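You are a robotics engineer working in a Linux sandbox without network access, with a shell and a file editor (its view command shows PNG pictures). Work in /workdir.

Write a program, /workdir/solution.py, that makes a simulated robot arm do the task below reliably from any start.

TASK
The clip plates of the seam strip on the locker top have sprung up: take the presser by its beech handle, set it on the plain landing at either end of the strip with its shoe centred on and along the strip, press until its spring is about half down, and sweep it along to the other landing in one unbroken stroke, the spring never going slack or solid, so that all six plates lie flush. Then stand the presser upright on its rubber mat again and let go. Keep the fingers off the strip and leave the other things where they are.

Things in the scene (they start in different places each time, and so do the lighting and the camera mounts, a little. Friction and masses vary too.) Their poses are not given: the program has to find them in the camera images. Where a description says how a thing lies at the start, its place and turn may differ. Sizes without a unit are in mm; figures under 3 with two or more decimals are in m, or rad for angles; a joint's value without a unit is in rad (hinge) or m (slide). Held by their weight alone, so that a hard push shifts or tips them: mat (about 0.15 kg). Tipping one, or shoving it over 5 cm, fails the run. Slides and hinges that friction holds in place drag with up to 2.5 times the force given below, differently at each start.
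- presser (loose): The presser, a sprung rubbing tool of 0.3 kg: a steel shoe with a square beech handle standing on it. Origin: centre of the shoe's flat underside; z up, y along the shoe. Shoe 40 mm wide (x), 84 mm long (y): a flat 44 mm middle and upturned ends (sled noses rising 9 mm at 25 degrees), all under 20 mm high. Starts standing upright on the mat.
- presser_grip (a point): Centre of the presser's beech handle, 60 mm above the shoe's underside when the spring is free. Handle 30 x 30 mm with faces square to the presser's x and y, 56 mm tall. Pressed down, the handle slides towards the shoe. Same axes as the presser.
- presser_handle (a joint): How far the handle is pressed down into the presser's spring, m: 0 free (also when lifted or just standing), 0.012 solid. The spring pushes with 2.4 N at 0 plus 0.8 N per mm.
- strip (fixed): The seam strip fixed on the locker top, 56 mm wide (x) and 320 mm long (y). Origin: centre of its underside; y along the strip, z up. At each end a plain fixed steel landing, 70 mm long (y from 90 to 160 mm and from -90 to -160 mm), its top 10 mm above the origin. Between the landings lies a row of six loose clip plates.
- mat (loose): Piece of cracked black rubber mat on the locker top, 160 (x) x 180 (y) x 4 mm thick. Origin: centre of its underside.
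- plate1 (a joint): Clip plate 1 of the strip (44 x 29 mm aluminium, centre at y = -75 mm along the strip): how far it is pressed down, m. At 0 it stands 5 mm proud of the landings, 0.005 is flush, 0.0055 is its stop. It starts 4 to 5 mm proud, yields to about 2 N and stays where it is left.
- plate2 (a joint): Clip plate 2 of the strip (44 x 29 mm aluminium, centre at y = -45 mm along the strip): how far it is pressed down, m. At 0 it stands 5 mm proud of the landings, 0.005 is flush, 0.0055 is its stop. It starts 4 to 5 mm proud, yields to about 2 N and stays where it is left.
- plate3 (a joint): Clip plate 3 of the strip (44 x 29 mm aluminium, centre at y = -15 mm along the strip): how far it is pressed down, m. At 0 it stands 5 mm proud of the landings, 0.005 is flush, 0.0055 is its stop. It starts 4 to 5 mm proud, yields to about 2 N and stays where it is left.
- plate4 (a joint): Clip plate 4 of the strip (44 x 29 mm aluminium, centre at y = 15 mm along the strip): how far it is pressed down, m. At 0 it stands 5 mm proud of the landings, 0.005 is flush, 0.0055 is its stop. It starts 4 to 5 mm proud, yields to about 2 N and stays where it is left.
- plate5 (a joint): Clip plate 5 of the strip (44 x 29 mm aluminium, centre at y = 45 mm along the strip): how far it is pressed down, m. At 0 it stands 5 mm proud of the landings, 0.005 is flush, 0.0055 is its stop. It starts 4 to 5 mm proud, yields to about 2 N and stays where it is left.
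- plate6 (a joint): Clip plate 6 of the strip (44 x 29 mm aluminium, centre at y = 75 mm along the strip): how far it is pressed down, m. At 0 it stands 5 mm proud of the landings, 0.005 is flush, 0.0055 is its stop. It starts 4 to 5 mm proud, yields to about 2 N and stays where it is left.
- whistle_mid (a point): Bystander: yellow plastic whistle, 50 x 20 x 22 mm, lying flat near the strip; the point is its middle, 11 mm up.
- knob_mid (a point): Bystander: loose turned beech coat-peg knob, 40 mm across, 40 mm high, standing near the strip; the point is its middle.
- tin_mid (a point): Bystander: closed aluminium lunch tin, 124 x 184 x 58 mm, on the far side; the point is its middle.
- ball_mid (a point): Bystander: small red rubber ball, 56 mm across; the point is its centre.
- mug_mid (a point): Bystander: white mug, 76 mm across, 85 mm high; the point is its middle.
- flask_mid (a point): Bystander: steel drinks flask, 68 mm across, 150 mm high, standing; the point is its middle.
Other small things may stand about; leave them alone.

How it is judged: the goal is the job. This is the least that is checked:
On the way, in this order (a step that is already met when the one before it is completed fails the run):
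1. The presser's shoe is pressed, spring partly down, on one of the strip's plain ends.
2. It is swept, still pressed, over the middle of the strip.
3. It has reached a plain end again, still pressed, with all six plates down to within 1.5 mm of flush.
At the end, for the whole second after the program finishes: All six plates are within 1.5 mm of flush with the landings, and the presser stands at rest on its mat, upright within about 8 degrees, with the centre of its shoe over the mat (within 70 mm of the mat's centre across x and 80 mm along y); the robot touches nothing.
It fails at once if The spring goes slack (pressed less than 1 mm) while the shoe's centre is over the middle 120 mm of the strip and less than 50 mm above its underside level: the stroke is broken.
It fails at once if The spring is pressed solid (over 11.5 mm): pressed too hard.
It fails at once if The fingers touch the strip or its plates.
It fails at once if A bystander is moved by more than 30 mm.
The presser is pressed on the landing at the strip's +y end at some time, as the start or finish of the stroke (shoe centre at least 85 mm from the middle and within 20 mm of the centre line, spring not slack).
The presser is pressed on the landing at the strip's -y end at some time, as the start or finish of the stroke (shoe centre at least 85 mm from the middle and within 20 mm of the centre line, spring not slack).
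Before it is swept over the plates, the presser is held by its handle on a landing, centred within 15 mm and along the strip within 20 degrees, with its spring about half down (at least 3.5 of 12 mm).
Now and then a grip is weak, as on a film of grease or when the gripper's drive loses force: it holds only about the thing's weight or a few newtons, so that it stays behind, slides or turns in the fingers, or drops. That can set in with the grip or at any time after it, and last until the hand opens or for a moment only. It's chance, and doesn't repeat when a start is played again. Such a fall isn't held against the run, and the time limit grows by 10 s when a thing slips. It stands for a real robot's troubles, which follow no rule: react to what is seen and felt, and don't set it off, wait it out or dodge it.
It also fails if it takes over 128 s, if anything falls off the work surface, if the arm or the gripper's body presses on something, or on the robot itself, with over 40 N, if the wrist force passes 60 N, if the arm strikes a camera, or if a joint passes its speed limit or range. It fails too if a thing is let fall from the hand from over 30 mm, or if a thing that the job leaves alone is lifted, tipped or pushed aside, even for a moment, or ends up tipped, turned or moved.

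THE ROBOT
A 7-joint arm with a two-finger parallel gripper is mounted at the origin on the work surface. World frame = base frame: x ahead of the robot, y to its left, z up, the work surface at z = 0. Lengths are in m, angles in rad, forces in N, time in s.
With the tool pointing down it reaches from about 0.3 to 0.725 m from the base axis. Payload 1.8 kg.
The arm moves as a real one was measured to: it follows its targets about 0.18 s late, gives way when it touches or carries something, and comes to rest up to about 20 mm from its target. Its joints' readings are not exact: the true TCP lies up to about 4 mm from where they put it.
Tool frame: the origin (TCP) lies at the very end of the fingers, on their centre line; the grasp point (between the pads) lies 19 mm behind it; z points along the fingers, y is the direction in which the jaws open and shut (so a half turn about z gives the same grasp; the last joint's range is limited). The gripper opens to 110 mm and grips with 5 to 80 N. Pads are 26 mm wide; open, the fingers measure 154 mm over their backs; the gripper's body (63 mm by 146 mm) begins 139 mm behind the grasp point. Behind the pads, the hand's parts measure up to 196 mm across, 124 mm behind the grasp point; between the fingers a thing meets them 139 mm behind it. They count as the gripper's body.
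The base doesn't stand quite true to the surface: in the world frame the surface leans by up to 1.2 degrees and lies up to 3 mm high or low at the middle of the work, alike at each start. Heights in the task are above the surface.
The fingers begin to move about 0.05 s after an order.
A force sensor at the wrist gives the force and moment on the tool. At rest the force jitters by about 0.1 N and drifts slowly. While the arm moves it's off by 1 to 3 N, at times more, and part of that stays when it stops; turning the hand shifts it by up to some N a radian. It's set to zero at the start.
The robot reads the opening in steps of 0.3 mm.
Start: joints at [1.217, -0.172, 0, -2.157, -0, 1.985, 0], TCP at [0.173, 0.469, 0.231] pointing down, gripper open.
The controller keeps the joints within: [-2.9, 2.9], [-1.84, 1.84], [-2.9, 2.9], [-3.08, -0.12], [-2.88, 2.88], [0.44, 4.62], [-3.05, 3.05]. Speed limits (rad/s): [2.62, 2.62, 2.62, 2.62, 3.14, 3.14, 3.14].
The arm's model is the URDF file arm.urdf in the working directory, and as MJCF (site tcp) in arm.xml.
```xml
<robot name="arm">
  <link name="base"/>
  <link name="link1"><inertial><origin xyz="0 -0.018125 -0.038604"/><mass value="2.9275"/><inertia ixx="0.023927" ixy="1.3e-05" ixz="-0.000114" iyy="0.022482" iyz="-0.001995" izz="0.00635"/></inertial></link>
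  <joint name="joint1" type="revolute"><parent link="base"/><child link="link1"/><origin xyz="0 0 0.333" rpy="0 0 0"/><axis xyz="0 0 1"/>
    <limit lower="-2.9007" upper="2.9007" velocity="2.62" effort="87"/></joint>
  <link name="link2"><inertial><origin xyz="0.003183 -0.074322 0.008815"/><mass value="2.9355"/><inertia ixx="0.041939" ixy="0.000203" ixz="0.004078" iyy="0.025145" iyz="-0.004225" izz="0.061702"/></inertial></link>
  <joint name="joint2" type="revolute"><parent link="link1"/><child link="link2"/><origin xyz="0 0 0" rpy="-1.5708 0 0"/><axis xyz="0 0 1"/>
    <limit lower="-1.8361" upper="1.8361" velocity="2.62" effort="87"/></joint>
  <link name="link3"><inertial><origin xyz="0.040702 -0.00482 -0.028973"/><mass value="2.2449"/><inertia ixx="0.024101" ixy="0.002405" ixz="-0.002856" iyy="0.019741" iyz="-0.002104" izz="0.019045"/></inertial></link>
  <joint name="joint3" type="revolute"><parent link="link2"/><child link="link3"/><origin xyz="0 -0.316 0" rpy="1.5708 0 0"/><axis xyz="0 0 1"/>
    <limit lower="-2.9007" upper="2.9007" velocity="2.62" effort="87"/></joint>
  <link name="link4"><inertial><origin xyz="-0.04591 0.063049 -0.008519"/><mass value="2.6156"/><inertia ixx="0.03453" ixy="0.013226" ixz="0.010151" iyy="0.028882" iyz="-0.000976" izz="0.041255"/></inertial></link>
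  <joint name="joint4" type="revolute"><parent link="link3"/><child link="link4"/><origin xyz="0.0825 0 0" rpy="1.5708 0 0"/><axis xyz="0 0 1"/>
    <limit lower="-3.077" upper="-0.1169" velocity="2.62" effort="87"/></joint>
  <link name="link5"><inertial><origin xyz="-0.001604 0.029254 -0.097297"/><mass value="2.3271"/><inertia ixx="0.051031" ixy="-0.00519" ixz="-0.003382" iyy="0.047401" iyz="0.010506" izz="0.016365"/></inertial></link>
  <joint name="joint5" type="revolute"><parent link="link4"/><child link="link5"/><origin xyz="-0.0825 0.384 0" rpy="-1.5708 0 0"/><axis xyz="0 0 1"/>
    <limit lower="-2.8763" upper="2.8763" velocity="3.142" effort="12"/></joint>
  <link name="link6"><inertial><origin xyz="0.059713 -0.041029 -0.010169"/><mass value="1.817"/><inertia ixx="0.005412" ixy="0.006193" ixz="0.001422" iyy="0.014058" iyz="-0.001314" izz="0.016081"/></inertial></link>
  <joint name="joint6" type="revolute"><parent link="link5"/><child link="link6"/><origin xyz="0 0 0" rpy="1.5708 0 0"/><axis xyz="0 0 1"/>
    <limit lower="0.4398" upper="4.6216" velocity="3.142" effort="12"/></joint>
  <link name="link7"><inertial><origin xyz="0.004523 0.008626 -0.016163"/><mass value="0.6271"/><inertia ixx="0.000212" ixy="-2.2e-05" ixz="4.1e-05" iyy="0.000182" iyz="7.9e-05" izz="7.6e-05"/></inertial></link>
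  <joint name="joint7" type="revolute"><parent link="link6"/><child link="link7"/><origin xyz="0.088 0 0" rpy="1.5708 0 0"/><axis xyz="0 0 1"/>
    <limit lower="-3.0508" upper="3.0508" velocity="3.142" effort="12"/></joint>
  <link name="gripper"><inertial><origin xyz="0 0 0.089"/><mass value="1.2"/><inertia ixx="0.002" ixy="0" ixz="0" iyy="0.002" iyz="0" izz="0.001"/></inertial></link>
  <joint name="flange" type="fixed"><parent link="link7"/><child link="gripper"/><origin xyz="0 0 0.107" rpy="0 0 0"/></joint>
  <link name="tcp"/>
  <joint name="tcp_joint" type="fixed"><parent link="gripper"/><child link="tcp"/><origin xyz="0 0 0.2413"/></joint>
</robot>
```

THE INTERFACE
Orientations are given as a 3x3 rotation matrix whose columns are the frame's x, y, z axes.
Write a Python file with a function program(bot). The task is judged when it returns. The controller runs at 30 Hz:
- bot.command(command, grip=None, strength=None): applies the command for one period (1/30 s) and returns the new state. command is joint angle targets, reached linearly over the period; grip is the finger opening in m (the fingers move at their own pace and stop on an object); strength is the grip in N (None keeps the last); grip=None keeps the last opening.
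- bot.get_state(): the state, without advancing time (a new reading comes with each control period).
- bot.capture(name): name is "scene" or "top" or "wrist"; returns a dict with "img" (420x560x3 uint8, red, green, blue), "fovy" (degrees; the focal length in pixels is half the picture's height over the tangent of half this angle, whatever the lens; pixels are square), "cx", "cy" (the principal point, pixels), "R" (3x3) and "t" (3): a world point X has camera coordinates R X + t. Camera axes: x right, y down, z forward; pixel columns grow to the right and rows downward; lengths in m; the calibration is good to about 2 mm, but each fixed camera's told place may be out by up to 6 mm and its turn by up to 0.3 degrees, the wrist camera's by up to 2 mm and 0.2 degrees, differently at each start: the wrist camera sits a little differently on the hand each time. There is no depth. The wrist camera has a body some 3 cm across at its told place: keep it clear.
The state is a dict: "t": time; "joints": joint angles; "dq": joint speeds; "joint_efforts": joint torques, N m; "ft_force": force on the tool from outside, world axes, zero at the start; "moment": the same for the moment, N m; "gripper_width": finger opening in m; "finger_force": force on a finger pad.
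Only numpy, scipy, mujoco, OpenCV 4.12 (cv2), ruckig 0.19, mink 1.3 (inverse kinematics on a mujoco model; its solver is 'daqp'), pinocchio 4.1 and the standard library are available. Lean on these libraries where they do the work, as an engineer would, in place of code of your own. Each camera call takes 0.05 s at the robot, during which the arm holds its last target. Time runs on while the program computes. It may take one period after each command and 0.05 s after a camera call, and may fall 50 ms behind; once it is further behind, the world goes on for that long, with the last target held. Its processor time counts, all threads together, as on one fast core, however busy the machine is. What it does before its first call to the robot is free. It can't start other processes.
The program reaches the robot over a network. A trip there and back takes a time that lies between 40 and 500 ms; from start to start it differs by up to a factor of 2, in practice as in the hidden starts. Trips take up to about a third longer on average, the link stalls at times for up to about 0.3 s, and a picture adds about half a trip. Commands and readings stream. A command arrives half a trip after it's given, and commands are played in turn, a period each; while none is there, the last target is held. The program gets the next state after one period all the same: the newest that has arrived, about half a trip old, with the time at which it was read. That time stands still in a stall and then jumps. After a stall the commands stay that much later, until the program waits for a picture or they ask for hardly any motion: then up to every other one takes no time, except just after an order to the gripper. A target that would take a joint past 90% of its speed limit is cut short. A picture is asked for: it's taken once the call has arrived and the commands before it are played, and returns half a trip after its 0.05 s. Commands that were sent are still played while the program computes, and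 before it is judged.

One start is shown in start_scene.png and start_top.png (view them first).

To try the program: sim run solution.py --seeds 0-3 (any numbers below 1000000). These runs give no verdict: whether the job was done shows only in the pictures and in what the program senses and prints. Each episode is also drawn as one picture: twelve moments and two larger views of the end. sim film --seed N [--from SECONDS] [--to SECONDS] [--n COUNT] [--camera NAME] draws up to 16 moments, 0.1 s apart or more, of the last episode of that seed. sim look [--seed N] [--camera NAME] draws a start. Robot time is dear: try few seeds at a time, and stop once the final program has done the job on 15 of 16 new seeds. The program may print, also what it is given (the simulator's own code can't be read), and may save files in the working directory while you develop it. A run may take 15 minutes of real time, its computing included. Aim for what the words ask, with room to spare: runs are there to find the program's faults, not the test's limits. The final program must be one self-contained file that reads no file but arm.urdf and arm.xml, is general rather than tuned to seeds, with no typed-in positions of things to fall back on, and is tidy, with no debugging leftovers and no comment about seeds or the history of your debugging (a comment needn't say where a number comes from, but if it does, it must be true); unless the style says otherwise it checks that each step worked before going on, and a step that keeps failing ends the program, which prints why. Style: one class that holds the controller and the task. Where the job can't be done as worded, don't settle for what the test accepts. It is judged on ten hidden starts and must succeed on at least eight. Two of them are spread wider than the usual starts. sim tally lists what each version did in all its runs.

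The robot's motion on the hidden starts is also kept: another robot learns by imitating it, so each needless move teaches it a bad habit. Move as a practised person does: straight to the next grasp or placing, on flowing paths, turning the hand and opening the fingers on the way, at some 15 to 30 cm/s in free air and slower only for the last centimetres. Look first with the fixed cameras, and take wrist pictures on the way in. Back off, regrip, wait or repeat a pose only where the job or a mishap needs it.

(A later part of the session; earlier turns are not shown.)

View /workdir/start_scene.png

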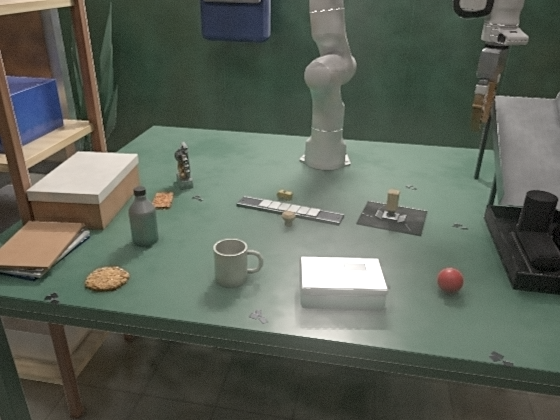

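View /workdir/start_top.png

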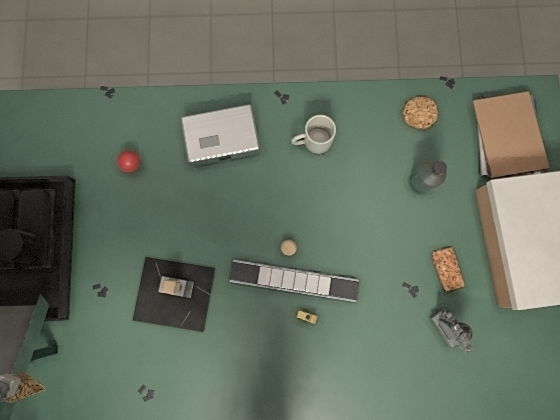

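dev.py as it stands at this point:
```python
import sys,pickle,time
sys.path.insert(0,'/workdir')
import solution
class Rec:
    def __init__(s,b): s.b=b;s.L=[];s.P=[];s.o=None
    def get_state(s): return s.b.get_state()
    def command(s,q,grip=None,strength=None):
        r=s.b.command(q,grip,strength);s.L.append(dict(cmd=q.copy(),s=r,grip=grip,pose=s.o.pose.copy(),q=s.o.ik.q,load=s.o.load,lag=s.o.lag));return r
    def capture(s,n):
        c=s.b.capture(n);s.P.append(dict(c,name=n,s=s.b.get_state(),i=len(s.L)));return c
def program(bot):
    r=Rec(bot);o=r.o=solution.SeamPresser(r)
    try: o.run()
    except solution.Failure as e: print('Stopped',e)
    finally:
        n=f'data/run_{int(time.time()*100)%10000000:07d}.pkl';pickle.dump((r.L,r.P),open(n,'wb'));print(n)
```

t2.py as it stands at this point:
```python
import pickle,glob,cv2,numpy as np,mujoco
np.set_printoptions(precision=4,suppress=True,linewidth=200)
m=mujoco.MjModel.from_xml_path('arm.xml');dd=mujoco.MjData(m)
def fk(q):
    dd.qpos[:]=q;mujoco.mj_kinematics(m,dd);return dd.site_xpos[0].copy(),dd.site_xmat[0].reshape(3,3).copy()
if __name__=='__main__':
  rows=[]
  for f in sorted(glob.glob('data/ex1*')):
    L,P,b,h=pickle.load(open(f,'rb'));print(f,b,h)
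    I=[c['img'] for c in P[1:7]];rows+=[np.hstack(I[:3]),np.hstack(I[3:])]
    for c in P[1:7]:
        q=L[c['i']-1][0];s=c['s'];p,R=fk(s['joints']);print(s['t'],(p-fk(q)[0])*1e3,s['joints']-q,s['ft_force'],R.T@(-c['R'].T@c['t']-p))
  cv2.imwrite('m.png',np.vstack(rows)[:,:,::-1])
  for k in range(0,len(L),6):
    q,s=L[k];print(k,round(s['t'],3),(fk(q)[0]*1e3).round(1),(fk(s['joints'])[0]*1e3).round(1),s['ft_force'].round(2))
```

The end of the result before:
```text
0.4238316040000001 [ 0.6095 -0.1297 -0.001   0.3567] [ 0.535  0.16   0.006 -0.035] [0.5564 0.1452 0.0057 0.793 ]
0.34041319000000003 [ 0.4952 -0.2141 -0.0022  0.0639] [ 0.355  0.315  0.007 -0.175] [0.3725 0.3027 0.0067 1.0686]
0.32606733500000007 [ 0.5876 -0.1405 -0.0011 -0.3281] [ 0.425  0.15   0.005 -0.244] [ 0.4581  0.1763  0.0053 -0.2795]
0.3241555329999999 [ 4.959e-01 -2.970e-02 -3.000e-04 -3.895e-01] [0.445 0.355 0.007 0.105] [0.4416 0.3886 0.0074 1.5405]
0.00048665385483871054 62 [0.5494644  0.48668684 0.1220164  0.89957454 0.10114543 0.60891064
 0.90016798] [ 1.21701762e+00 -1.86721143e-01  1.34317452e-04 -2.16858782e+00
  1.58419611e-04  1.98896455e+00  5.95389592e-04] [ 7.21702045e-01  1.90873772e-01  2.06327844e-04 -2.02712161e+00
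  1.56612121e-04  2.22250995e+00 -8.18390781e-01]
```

```bash
cd /workdir; sim run dev.py --seeds 1; cat > show.py <<'E'
import sys
from t2 import *
f=sys.argv[1] if len(sys.argv)>1 and sys.argv[1]!='-' else max(glob.glob('data/run*'),key=__import__('os').path.getmtime)
st=int(sys.argv[2]) if len(sys.argv)>2 else 4
L,P=pickle.load(open(f,'rb'));caps={c['i'] for c in P}
a,b=(int(sys.argv[3]),int(sys.argv[4])) if len(sys.argv)>3 else (0,len(L))
for k in range(a,min(b,len(L))):
    if k in caps:print('--cap')
    if k%st:continue
    l=L[k];s=l['s'];p,R=fk(s['joints']);r=L[max(0,k-round(l['lag']))]
    print(k,'%.2f'%s['t'],(r['pose'][:3]*1e3).round(1),'err',((p-r['pose'][:3])*1e3).round(1),'tilt',(R[:2,2]*1e3).round(0),'F',s['ft_force'].round(1),'ld %.1f'%r['load'],'M',s['moment'].round(2),'w %.1f ff %.1f lag %.1f'%(s['gripper_width']*1e3,s['finger_force'],l['lag']))
I=[c['img'] for c in P]
while len(I)%3:I.append(I[0]*0)
cv2.imwrite('m.png',np.vstack([np.hstack(I[i:i+3]) for i in range(0,len(I),3)])[:,:,::-1])
E
python show.py
```

View /workdir/m.png

```text
seed 1: ran (19.27 s, 0.51 s of it while the program computed)
  peaks (forces smoothed over 0.04 s; joint_speed as a share of its limit): {'wrist_N': 8.27, 'joint_speed': 0.24}
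  printed:
    presser [0.5564 0.1452 0.0057 0.793 ] [0.5587 0.1328 0.0057 0.831 ] 3.2126768
    grip 0.027767999999999998 [ 0.0002 -0.0008  0.0005  0.0009]
    strip [ 0.6118 -0.1421 -0.001   0.3567] [ 0.6155 -0.1387 -0.001   0.391 ] 1.3906451 0.00045432392546038435
    down 0.005791080351293756 [-0.0003 -0.0017 -0.0063  0.0053]
    end 0.0065854845777574104
    placed 4.814241857820248 [ 0.0004 -0.0007 -0.0008 -0.0007]
    data/run_1986998.pkl
seed 1 drawn, picture: /workdir/pics/film_7_1.png
1 run
--cap
0 0.82 [173.2 468.7 227.7] err [0. 0. 0.] tilt [-2. -6.] F [-0. -0. -0.] ld 0.0 M [-0.01  0.    0.  ] w 110.5 ff 0.0 lag 15.0
4 0.96 [173.2 468.7 227.7] err [-0.  0.  0.] tilt [-2. -6.] F [-0.1  0.1 -0. ] ld 0.0 M [ 0. -0.  0.] w 110.5 ff 0.0 lag 15.0
8 1.09 [173.2 468.7 227.7] err [-0. -0.  0.] tilt [-2. -6.] F [-0.1  0.1  0.1] ld 0.0 M [-0.01 -0.    0.  ] w 110.5 ff 0.0 lag 15.0
12 1.23 [173.2 468.7 227.7] err [0. 0. 0.] tilt [-2. -6.] F [-0.3  0.1 -0. ] ld 0.0 M [ 0.01  0.02 -0.  ] w 93.4 ff 0.0 lag 15.0
16 1.35 [173.4 468.6 227.7] err [ 2.3 -2.2 -0.2] tilt [-2. -6.] F [-0.8  0.7  0.2] ld 0.0 M [0.06 0.1  0.01] w 68.4 ff 0.0 lag 15.0
20 1.49 [179.5 463.4 227.1] err [ 8.4 -6.7 -0.7] tilt [-1. -1.] F [-1.1  1.2  0.3] ld 0.0 M [0.1  0.13 0.  ] w 66.2 ff 0.0 lag 13.5
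24 1.62 [199.7 446.3 225. ] err [ 7.6 -6.1 -0.4] tilt [-0.  0.] F [-1.4  2.  -0.8] ld 0.0 M [0.06 0.09 0.01] w 65.9 ff 0.0 lag 12.6
28 1.75 [232.3 418.8 221.6] err [ 1.8 -1.4  0.4] tilt [0. 1.] F [-0.5  0.6 -0.5] ld 0.0 M [-0.02  0.03  0.  ] w 65.9 ff 0.0 lag 12.3
32 1.88 [260.5 395.  218.4] err [ 1.7 -1.4  0.3] tilt [0. 1.] F [-0.4  0.8  1.2] ld 0.0 M [-0.01 -0.   -0.01] w 65.9 ff 0.0 lag 12.1
36 2.02 [288.7 371.2 214.9] err [ 2.8 -2.4 -0.2] tilt [0. 1.] F [-0.2  0.1 -0.3] ld 0.0 M [-0.    0.02 -0.  ] w 65.9 ff 0.0 lag 12.0
40 2.15 [316.8 347.5 211.2] err [ 0.6 -0.8  0.1] tilt [1. 1.] F [ 0.2  1.3 -0.3] ld 0.0 M [-0.03  0.02  0.01] w 65.9 ff 0.0 lag 12.0
44 2.29 [345.  323.7 207.1] err [ 2.3 -2.1 -0.7] tilt [0. 1.] F [1.  0.6 0.6] ld 0.0 M [-0.02  0.04  0.01] w 65.9 ff 0.0 lag 12.0
48 2.42 [373.1 300.  202.7] err [ 0.6 -0.4 -0.5] tilt [-0.  0.] F [ 0.  -0.8  0.7] ld 0.0 M [-0.01  0.01  0.  ] w 65.9 ff 0.0 lag 12.0
52 2.56 [401.1 276.3 197.8] err [ 2.2 -1.2 -0.6] tilt [-0.  0.] F [ 0.1  0.8 -0.8] ld 0.0 M [-0.02 -0.   -0.  ] w 65.9 ff 0.0 lag 12.0
56 2.68 [429.1 252.7 192.2] err [-0.6  1.3  0.1] tilt [-0.  0.] F [-0.1 -0.5  0.7] ld 0.0 M [-0.    0.03  0.01] w 65.9 ff 0.0 lag 12.2
60 2.83 [457.  229.2 185.8] err [0.4 0.4 0.1] tilt [0. 0.] F [-0.3 -0.1  0.8] ld 0.0 M [-0.    0.02  0.  ] w 65.9 ff 0.0 lag 12.1
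64 2.95 [484.7 205.8 178.3] err [-1.4  1.8  1. ] tilt [1. 0.] F [-1.3 -0.5  0.5] ld 0.0 M [-0.    0.02  0.01] w 65.9 ff 0.0 lag 12.2
68 3.08 [512.1 182.7 168.9] err [-1.4  1.6  1.6] tilt [1. 0.] F [-0.4 -0.1 -0.5] ld 0.0 M [-0.02  0.03  0.  ] w 65.9 ff 0.0 lag 12.1
72 3.22 [536.7 161.9 156.7] err [-0.4  0.7  2. ] tilt [2. 0.] F [ 1.3 -0.3 -0.4] ld 0.0 M [-0.1  -0.08  0.  ] w 65.9 ff 0.0 lag 12.0
--cap
76 3.88 [552.  149.  143.3] err [  5.5  -4.9 -13.7] tilt [-1. -0.] F [ 0.1  0.2 -0.3] ld 0.0 M [-0.01  0.02  0.  ] w 65.9 ff 0.0 lag 12.0
80 4.03 [556.3 145.4 132.9] err [ 1.2 -1.3 -3.4] tilt [-1. -0.] F [-0.3  0.2 -0.2] ld 0.0 M [-0.01  0.03  0.  ] w 65.9 ff 0.0 lag 12.0
84 4.16 [556.4 145.2 130.7] err [ 1.1 -1.3 -1.2] tilt [-1. -0.] F [-0.1  0.4 -0.2] ld 0.0 M [0.   0.03 0.01] w 65.9 ff 0.0 lag 12.0
88 4.30 [556.4 145.2 130.5] err [ 1.1 -1.2 -1. ] tilt [-1. -0.] F [-0.1  0.4  0.1] ld 0.0 M [0.   0.   0.01] w 65.9 ff 0.0 lag 12.0
92 4.42 [556.8 143.1 126. ] err [ 0.7 -0.3  0.6] tilt [-1. -0.] F [-0.2 -0.1  1.7] ld 0.0 M [ 0.06  0.03 -0.  ] w 65.9 ff 0.0 lag 12.0
96 4.57 [557.7 138.3 110.5] err [ 0.5 -0.9  0.5] tilt [1. 0.] F [ 0.6 -0.2  1.4] ld 0.0 M [-0.02  0.02 -0.  ] w 65.9 ff 0.0 lag 12.0
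100 4.68 [558.4 134.7  87.9] err [ 0.2 -1.2  2. ] tilt [ 0. -0.] F [ 0.3 -1.  -0.5] ld 0.0 M [-0.05  0.04 -0.  ] w 65.9 ff 0.0 lag 12.0
104 4.83 [558.7 133.2  67.8] err [ 0.  -1.4 -1.6] tilt [-1. -0.] F [ 0.   0.2 -1.5] ld 0.0 M [-0.03  0.03  0.  ] w 65.9 ff 0.0 lag 12.0
108 4.97 [558.7 132.9  57.5] err [ 0.  -1.1 -2.3] tilt [-1. -0.] F [-0.2 -0.3 -0.7] ld 0.0 M [ 0.03  0.03 -0.  ] w 65.9 ff 0.0 lag 11.8
112 5.09 [558.7 132.8  52. ] err [ 0.3 -0.9  0.2] tilt [-0. -0.] F [-0.2  0.1  0.5] ld 0.0 M [-0.01  0.02  0.01] w 65.9 ff 0.0 lag 11.8
116 5.22 [558.7 132.8  47.3] err [ 0.4 -0.9  1. ] tilt [ 0. -0.] F [ 0.   0.6 -0.3] ld 0.0 M [0.02 0.04 0.  ] w 65.9 ff 0.0 lag 11.8
120 5.35 [558.7 132.8  46.7] err [ 0.3 -0.9  0.5] tilt [-0. -0.] F [0.2 0.1 0.6] ld 0.0 M [ 0.02 -0.04 -0.  ] w 65.4 ff 0.0 lag 11.8
124 5.50 [558.7 132.8  46.7] err [ 0.2 -0.8  0.5] tilt [-0. -0.] F [-2.   0.2  1.8] ld 0.0 M [-0.06  0.71 -0.01] w 27.8 ff 60.0 lag 11.8
128 5.61 [558.7 132.8  46.7] err [ 0.2 -0.8  0.5] tilt [-0. -0.] F [-2.1  0.3  1.5] ld 0.0 M [ 0.11  0.69 -0.  ] w 27.8 ff 60.0 lag 11.8
132 5.76 [558.7 132.8  46.7] err [ 0.2 -0.8  0.5] tilt [-0. -0.] F [-2.1  0.2  1.5] ld 0.0 M [-0.02  0.66  0.  ] w 27.8 ff 60.0 lag 11.8
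136 5.90 [558.7 132.8  46.7] err [ 0.2 -0.8  0.5] tilt [-0. -0.] F [-2.1  0.2  1.6] ld 0.0 M [-0.01  0.66  0.  ] w 27.8 ff 60.0 lag 11.8
140 6.03 [558.7 132.8  48.3] err [ 0.1 -0.9 -0.4] tilt [-1. -0.] F [-0.1 -0.2 -3. ] ld -1.6 M [0.02 0.01 0.  ] w 27.8 ff 60.0 lag 11.8
144 6.17 [558.7 132.1  58.8] err [-0.1 -0.4 -3. ] tilt [-2. -1.] F [-0.   0.2 -4.6] ld -2.9 M [0.06 0.05 0.  ] w 27.8 ff 60.0 lag 11.8
148 6.28 [558.7 125.4  80.2] err [ 0.8  2.7 -6. ] tilt [-2. -0.] F [ 0.   2.  -3.8] ld -2.9 M [0.28 0.03 0.02] w 27.8 ff 60.0 lag 12.4
152 6.43 [558.4 102.   99.8] err [2.2 2.8 1.8] tilt [2. 0.] F [0.6 2.6 0.2] ld -2.9 M [0.29 0.01 0.01] w 27.8 ff 60.0 lag 12.5
156 6.55 [558.1  69.7 104.1] err [2.4 3.8 3.9] tilt [3. 0.] F [-0.4  0.9 -0.4] ld -2.9 M [-0.07  0.03  0.01] w 27.8 ff 60.0 lag 12.4
160 6.70 [557.7  38.  101. ] err [ 1.  -2.8  1.4] tilt [1. 0.] F [-1.5 -2.9 -2. ] ld -2.9 M [-0.17  0.02 -0.  ] w 27.8 ff 60.0 lag 12.5
--cap
164 7.45 [557.5  14.2  92.8] err [ -0.2 -11.6 -18. ] tilt [-1.  0.] F [-0.5 -0.1 -2.7] ld -2.9 M [-0.    0.02  0.01] w 27.8 ff 60.0 lag 12.2
168 7.58 [557.4   4.7  81.3] err [-0.  -2.1 -6.4] tilt [-1.  0.] F [-0.6  0.1 -2.7] ld -2.9 M [0.04 0.04 0.01] w 27.8 ff 60.0 lag 12.2
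172 7.72 [557.4   4.1  76.6] err [-0.1 -1.5 -1.8] tilt [-1.  0.] F [-0.5 -0.  -2.5] ld -2.9 M [0.   0.02 0.  ] w 27.8 ff 60.0 lag 12.2
176 7.85 [557.4   4.   76.5] err [-0.  -1.4 -1.6] tilt [-1.  0.] F [-0.5  0.2 -2.7] ld -2.9 M [ 0.02  0.04 -0.  ] w 27.8 ff 60.0 lag 12.2
180 7.99 [558.4   1.2  76.2] err [ 0.4 -0.7 -0.8] tilt [1. 0.] F [-0.8  1.5 -1.9] ld -2.9 M [ 0.21  0.1  -0.  ] w 27.8 ff 60.0 lag 12.2
184 8.11 [562.3  -9.3  74.3] err [0.6 1.1 0.6] tilt [3. 0.] F [-0.4  0.9 -2.2] ld -2.9 M [0.1  0.04 0.  ] w 27.8 ff 60.0 lag 12.2
188 8.25 [566.5 -20.9  69. ] err [ 1.1 -1.3  1.6] tilt [2. 0.] F [-0.6 -1.  -1.9] ld -2.9 M [-0.2  -0.02  0.01] w 27.8 ff 60.0 lag 11.9
192 8.38 [567.1 -22.4  61.5] err [ 1.2 -2.6  0.6] tilt [1. 0.] F [-0.4  0.5 -2.9] ld -2.9 M [0.06 0.03 0.  ] w 27.8 ff 60.0 lag 11.9
196 8.52 [567.1 -22.4  56.2] err [ 0.1 -2.   0.1] tilt [-0.  0.] F [-0.7  0.1 -2.7] ld -2.9 M [-0.01  0.05 -0.  ] w 27.8 ff 60.0 lag 11.9
200 8.64 [567.1 -22.4  50.9] err [-0.1 -2.   0.6] tilt [-0.  0.] F [-1.1  0.5  1.6] ld 0.4 M [ 0.12  0.17 -0.01] w 27.8 ff 60.0 lag 11.9
204 8.78 [567.1 -22.4  46.2] err [-0.3 -1.9  0.4] tilt [-1.  0.] F [-0.2  0.9  5.3] ld 6.2 M [ 0.11  0.05 -0.01] w 27.8 ff 60.0 lag 11.9
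208 8.91 [567.1 -22.4  45.5] err [-0.3 -1.8 -0.3] tilt [-1.  0.] F [-1.1  0.6  7.2] ld 6.7 M [ 0.11  0.25 -0.01] w 27.8 ff 60.0 lag 11.9
212 9.05 [567.1 -22.4  45.5] err [-0.3 -1.7 -0.3] tilt [-1.  0.] F [-0.8  0.6  6.9] ld 6.7 M [ 0.08  0.17 -0.01] w 27.8 ff 60.0 lag 11.9
216 9.19 [567.1 -22.4  45.5] err [-0.3 -1.8 -0.3] tilt [-1.  0.] F [-0.7  0.6  6.9] ld 6.7 M [ 0.1   0.12 -0.01] w 27.8 ff 60.0 lag 11.9
220 9.32 [567.1 -22.4  45.5] err [-0.3 -1.7 -0.3] tilt [-1.  0.] F [-0.7  0.6  6.8] ld 6.7 M [ 0.1   0.13 -0.02] w 27.8 ff 60.0 lag 11.9
224 9.46 [567.1 -22.4  45.5] err [-0.3 -1.8 -0.3] tilt [-1.  0.] F [-0.6  0.6  6.5] ld 6.7 M [ 0.08  0.12 -0.01] w 27.8 ff 60.0 lag 11.9
228 9.57 [567.6 -23.9  45.5] err [-0.8 -0.3 -0.3] tilt [-1.  0.] F [-1.2  1.4  6.9] ld 6.7 M [0.37 0.33 0.  ] w 27.8 ff 60.0 lag 11.9
232 9.72 [570.8 -32.3  45.4] err [-1.9  3.2 -0.4] tilt [-4.  0.] F [-1.6  3.6  6.8] ld 6.7 M [1.26 0.4  0.01] w 27.8 ff 60.0 lag 11.9
236 9.84 [573.9 -40.7  45.3] err [-2.3  3.9 -0.5] tilt [-7.  1.] F [-1.6  3.4  7.3] ld 6.7 M [1.2  0.41 0.03] w 27.8 ff 60.0 lag 12.9
240 9.98 [577.  -49.1  45.3] err [ 0.1  0.3 -0.3] tilt [-5.  1.] F [-0.8  2.4  6.3] ld 6.7 M [0.69 0.16 0.01] w 27.8 ff 60.0 lag 13.7
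244 10.12 [581.2 -60.3  45.2] err [-0.2 -1.  -0.4] tilt [-6.  1.] F [-1.4  3.3  7.2] ld 6.7 M [1.31 0.38 0.02] w 27.8 ff 60.0 lag 13.7
248 10.24 [585.4 -71.6  45.1] err [-1.1  1.  -0.7] tilt [-8.  2.] F [-1.1  2.2  7.3] ld 6.7 M [0.83 0.17 0.02] w 27.8 ff 60.0 lag 13.9
252 10.38 [589.6 -82.8  45. ] err [-0.2  0.  -0.4] tilt [-5.  1.] F [-0.6  1.6  6.6] ld 6.7 M [0.54 0.17 0.02] w 27.8 ff 60.0 lag 14.0
256 10.52 [593.8 -94.1  44.9] err [-1.7  0.7 -1. ] tilt [-10.   2.] F [-1.7  3.7  6.7] ld 6.7 M [1.47 0.5  0.02] w 27.8 ff 60.0 lag 14.0
260 10.65 [ 598.  -105.3   44.8] err [-0.7  1.4 -0.6] tilt [-7.  2.] F [-0.7  1.8  6.2] ld 6.7 M [0.5  0.17 0.02] w 27.8 ff 60.0 lag 14.3
264 10.79 [ 602.2 -116.6   44.7] err [-0.5 -0.8 -0.5] tilt [-7.  3.] F [-1.6  3.8  6.7] ld 6.7 M [1.12 0.34 0.01] w 27.8 ff 60.0 lag 14.2
268 10.92 [ 606.4 -127.8   44.6] err [-1.1  0.4 -0.8] tilt [-8.  3.] F [-0.8  2.4  6.8] ld 6.7 M [ 0.61  0.18 -0.  ] w 27.8 ff 60.0 lag 14.1
272 11.05 [ 610.6 -139.1   44.5] err [-0.3 -0.6 -0.5] tilt [-6.  3.] F [-1.4  2.2  7.5] ld 6.7 M [0.74 0.24 0.  ] w 27.8 ff 60.0 lag 14.0
276 11.18 [ 614.8 -150.3   44.4] err [-1.5  0.8 -0.7] tilt [-9.  3.] F [-1.7  2.9  7.1] ld 6.7 M [0.99 0.35 0.02] w 27.8 ff 60.0 lag 14.0
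280 11.32 [ 618.9 -161.5   44.3] err [-0.5  0.3 -0.5] tilt [-7.  3.] F [-0.9  3.3  6.9] ld 6.7 M [0.56 0.19 0.01] w 27.8 ff 60.0 lag 14.0
284 11.45 [ 623.1 -172.8   44.2] err [-1.1  0.1 -0.6] tilt [-8.  4.] F [-1.3  3.   6.6] ld 6.7 M [1.15 0.36 0.02] w 27.8 ff 60.0 lag 14.0
288 11.59 [ 627.3 -184.    44.1] err [-1.5  1.1 -0.8] tilt [-10.   5.] F [-2.   1.7  6.7] ld 6.7 M [0.36 0.22 0.01] w 27.8 ff 60.0 lag 14.4
292 11.72 [ 631.5 -195.3   44. ] err [-0.5  0.6 -0.3] tilt [-7.  4.] F [-0.7  1.3  6.7] ld 6.7 M [0.58 0.18 0.02] w 27.8 ff 60.0 lag 14.4
296 11.85 [ 635.7 -206.5   43.9] err [-1.   0.2 -0.4] tilt [-8.  6.] F [-2.2  5.8  6.8] ld 6.7 M [ 2.2   0.34 -0.01] w 27.8 ff 60.0 lag 14.2
300 11.99 [ 639.9 -217.8   43.8] err [-0.6  0.6 -0.2] tilt [-8.  6.] F [-0.6  1.5  6.6] ld 6.7 M [0.59 0.26 0.02] w 27.8 ff 60.0 lag 14.4
304 12.12 [ 644.1 -229.    43.7] err [-0.1  0.   0.1] tilt [-6.  6.] F [-0.4  1.9  6.3] ld 6.7 M [ 0.49  0.24 -0.  ] w 27.8 ff 60.0 lag 14.3
308 12.26 [ 648.3 -240.3   43.6] err [-0.  -0.6 -0. ] tilt [-6.  6.] F [-0.9  2.2  6.8] ld 6.7 M [0.49 0.24 0.01] w 27.8 ff 60.0 lag 14.3
312 12.38 [ 652.4 -251.3   43.5] err [-0.6  1.  -0.1] tilt [-6.  6.] F [-0.8  0.8  6.6] ld 6.7 M [ 0.37  0.21 -0.  ] w 27.8 ff 60.0 lag 14.1
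316 12.52 [ 654.8 -257.9   43.4] err [-1.2  2.8 -0.2] tilt [-5.  6.] F [-1.1  1.   7.4] ld 6.7 M [ 0.26  0.38 -0.  ] w 27.8 ff 60.0 lag 14.1
320 12.66 [ 655.1 -258.5   43.4] err [-1.4  3.5 -0.2] tilt [-5.  6.] F [-1.6  1.3  7.4] ld 6.7 M [ 0.21  0.44 -0.  ] w 27.8 ff 60.0 lag 14.1
324 12.79 [ 655.1 -258.5   43.4] err [-1.4  3.4 -0.2] tilt [-5.  6.] F [-1.5  1.2  7.2] ld 6.7 M [ 0.19  0.39 -0.  ] w 27.8 ff 60.0 lag 14.1
328 12.93 [ 655.1 -258.5   43.4] err [-1.4  3.4 -0.2] tilt [-5.  6.] F [-1.3  1.1  7.2] ld 6.7 M [ 0.16  0.39 -0.  ] w 27.8 ff 60.0 lag 14.1
332 13.06 [ 655.1 -258.5   43.4] err [-1.4  3.4 -0.2] tilt [-5.  6.] F [-1.5  1.1  7.2] ld 6.7 M [ 0.18  0.42 -0.  ] w 27.8 ff 60.0 lag 14.1
336 13.18 [ 655.1 -258.5   43.4] err [-1.4  3.4 -0.2] tilt [-5.  6.] F [-1.4  1.2  7.2] ld 6.7 M [ 0.17  0.4  -0.01] w 27.8 ff 60.0 lag 14.1
340 13.32 [ 655.1 -258.5   43.6] err [-1.3  3.4  0.1] tilt [-5.  6.] F [-1.   1.2  5.8] ld 6.5 M [ 0.11  0.33 -0.01] w 27.8 ff 60.0 lag 14.1
344 13.46 [ 655.  -258.3   48.7] err [-0.7  3.   4.9] tilt [-3.  5.] F [-0.2 -0.9 -3.9] ld 0.5 M [-0.04  0.02  0.01] w 27.8 ff 60.0 lag 14.1
348 13.59 [ 653.3 -252.4   70.6] err [0.7 2.4 4.4] tilt [2. 3.] F [-0.2 -3.  -3.9] ld -2.9 M [-0.37 -0.02 -0.01] w 27.8 ff 60.0 lag 13.4
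352 13.72 [ 647.5 -232.2   93.8] err [2.  2.8 4.2] tilt [4. 3.] F [-0.3 -2.2 -2.3] ld -2.9 M [-0.31 -0.03 -0.  ] w 27.8 ff 60.0 lag 12.7
356 13.85 [ 638.3 -200.6  110.5] err [2.3 6.8 4.1] tilt [4. 3.] F [ 0.6  0.4 -3. ] ld -2.9 M [-0.01  0.03  0.  ] w 27.8 ff 60.0 lag 12.5
360 13.99 [ 625.7 -157.2  122. ] err [3.9 3.  0.9] tilt [3. 3.] F [ 0.4  0.1 -2.3] ld -2.9 M [ 0.05  0.04 -0.01] w 27.8 ff 60.0 lag 12.2
364 14.12 [ 615.4 -121.7  127. ] err [ 3.9  0.7 -0.5] tilt [1. 3.] F [ 0.1  0.1 -2.8] ld -2.9 M [0.01 0.04 0.  ] w 27.8 ff 60.0 lag 12.2
368 14.26 [605.  -85.9 129.5] err [ 2.6  2.  -0.9] tilt [0. 3.] F [-0.7 -0.7 -1.6] ld -2.9 M [-0.01  0.04  0.01] w 27.8 ff 60.0 lag 12.1
372 14.38 [594.6 -50.1 130.4] err [ 3.7 -2.9 -0.9] tilt [0. 3.] F [-0.7 -0.3 -2. ] ld -2.9 M [-0.02  0.04 -0.01] w 27.8 ff 60.0 lag 12.0
376 14.52 [584.2 -14.2 129.7] err [ 2.7 -0.6 -0.4] tilt [0. 3.] F [-1.   0.8 -2.6] ld -2.9 M [-0.    0.03  0.  ] w 27.8 ff 60.0 lag 12.0
380 14.65 [573.9  21.6 127.2] err [ 2.4 -0.5  0.1] tilt [0. 3.] F [-0.1 -0.3 -2.5] ld -2.9 M [ 0.01  0.04 -0.  ] w 27.8 ff 60.0 lag 12.0
384 14.79 [563.6  57.  121.9] err [1.5 1.7 0.1] tilt [0. 3.] F [ 0.5 -0.4 -2.2] ld -2.9 M [0.02 0.04 0.01] w 27.8 ff 60.0 lag 12.0
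388 14.90 [553.5  91.7 112.3] err [ 3.1 -4.7  2.7] tilt [0. 3.] F [ 0.4 -0.4 -2.1] ld -2.9 M [ 0.05 -0.03  0.  ] w 27.8 ff 60.0 lag 12.0
392 15.05 [544.7 122.1  96.1] err [1.1 0.6 2.3] tilt [1. 3.] F [-0.6  1.7 -1.7] ld -2.9 M [ 0.26  0.09 -0.  ] w 27.8 ff 60.0 lag 12.1
396 15.18 [539.6 139.6  76.8] err [0.1 2.7 1.2] tilt [0. 3.] F [-1.   1.9 -4. ] ld -2.9 M [0.31 0.11 0.01] w 27.8 ff 60.0 lag 12.0
400 15.32 [538.  145.2  63.7] err [-0.3  1.6 -1.7] tilt [-1.  3.] F [-0.3  0.3 -4.6] ld -2.9 M [0.08 0.05 0.  ] w 27.8 ff 60.0 lag 12.0
404 15.45 [537.6 146.6  57.5] err [ 0.1 -0.1 -0.5] tilt [-1.  3.] F [-0.3 -0.2 -2.8] ld -2.9 M [-0.01  0.01  0.  ] w 27.8 ff 60.0 lag 12.0
408 15.58 [537.4 147.3  52.2] err [ 0.6 -0.4  1.3] tilt [0. 3.] F [-0.6 -0.2 -2.8] ld -2.9 M [ 0.02  0.02 -0.  ] w 27.8 ff 60.0 lag 12.0
412 15.72 [537.3 147.5  47.3] err [ 0.4 -0.7  1. ] tilt [0. 3.] F [-0.2  0.3 -2.8] ld -0.0 M [ 0.04 -0.02 -0.  ] w 27.8 ff 60.0 lag 12.0
416 15.86 [537.3 147.6  46.2] err [ 0.3 -0.7  0.1] tilt [-0.  3.] F [-2.8  0.2  2.2] ld -0.0 M [ 0.02  0.79 -0.01] w 27.8 ff 60.0 lag 12.0
420 15.99 [537.3 147.6  46.2] err [ 0.4 -0.7  0.2] tilt [-0.  3.] F [-2.8  0.1  2. ] ld -0.0 M [ 0.02  0.85 -0.  ] w 27.8 ff 60.0 lag 12.0
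424 16.12 [537.3 147.6  46.2] err [ 0.4 -0.7  0.2] tilt [-0.  3.] F [-3.1  0.   2.2] ld -0.0 M [ 0.    0.88 -0.01] w 27.8 ff 60.0 lag 12.0
428 16.24 [537.3 147.6  46.2] err [ 0.4 -0.7  0.2] tilt [-0.  3.] F [-3.1  0.1  2.4] ld -0.0 M [-0.01  0.9  -0.01] w 27.8 ff 60.0 lag 12.0
432 16.38 [537.3 147.6  46.2] err [ 0.4 -0.7  0.2] tilt [-0.  3.] F [-2.7  0.4  2. ] ld -0.0 M [ 0.17  0.69 -0.  ] w 28.6 ff 25.3 lag 12.0
436 16.52 [537.3 147.6  46.2] err [ 0.4 -0.7  0.2] tilt [-0.  3.] F [-0.8 -0.2  0. ] ld -0.0 M [-0.02  0.04  0.01] w 60.6 ff 0.0 lag 12.0
440 16.66 [537.3 147.6  46.2] err [ 0.3 -0.7  0.2] tilt [-0.  3.] F [-0.5  0.4  0.2] ld -0.0 M [ 0.04 -0.   -0.  ] w 65.7 ff 0.0 lag 12.0
444 16.78 [537.3 147.6  46.4] err [ 0.4 -0.7  0. ] tilt [-0.  3.] F [-0.7 -0.2 -0.1] ld -0.0 M [-0.01  0.03 -0.  ] w 65.9 ff 0.0 lag 12.0
448 16.93 [537.3 147.6  51.6] err [ 0.4 -0.7 -1.7] tilt [-1.  3.] F [-0.   0.1 -1.3] ld -0.0 M [0.03 0.04 0.  ] w 65.9 ff 0.0 lag 12.0
452 17.06 [537.3 147.6  68.1] err [ 0.9 -0.5 -2.4] tilt [-1.  3.] F [-0.6 -0.2 -1.7] ld -0.0 M [-0.    0.02 -0.  ] w 65.9 ff 0.0 lag 12.4
456 17.19 [537.3 147.6  92.4] err [ 1.6 -0.2 -0.7] tilt [-1.  3.] F [-0.1  0.9 -1.1] ld -0.0 M [0.02 0.01 0.  ] w 65.9 ff 0.0 lag 12.3
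```

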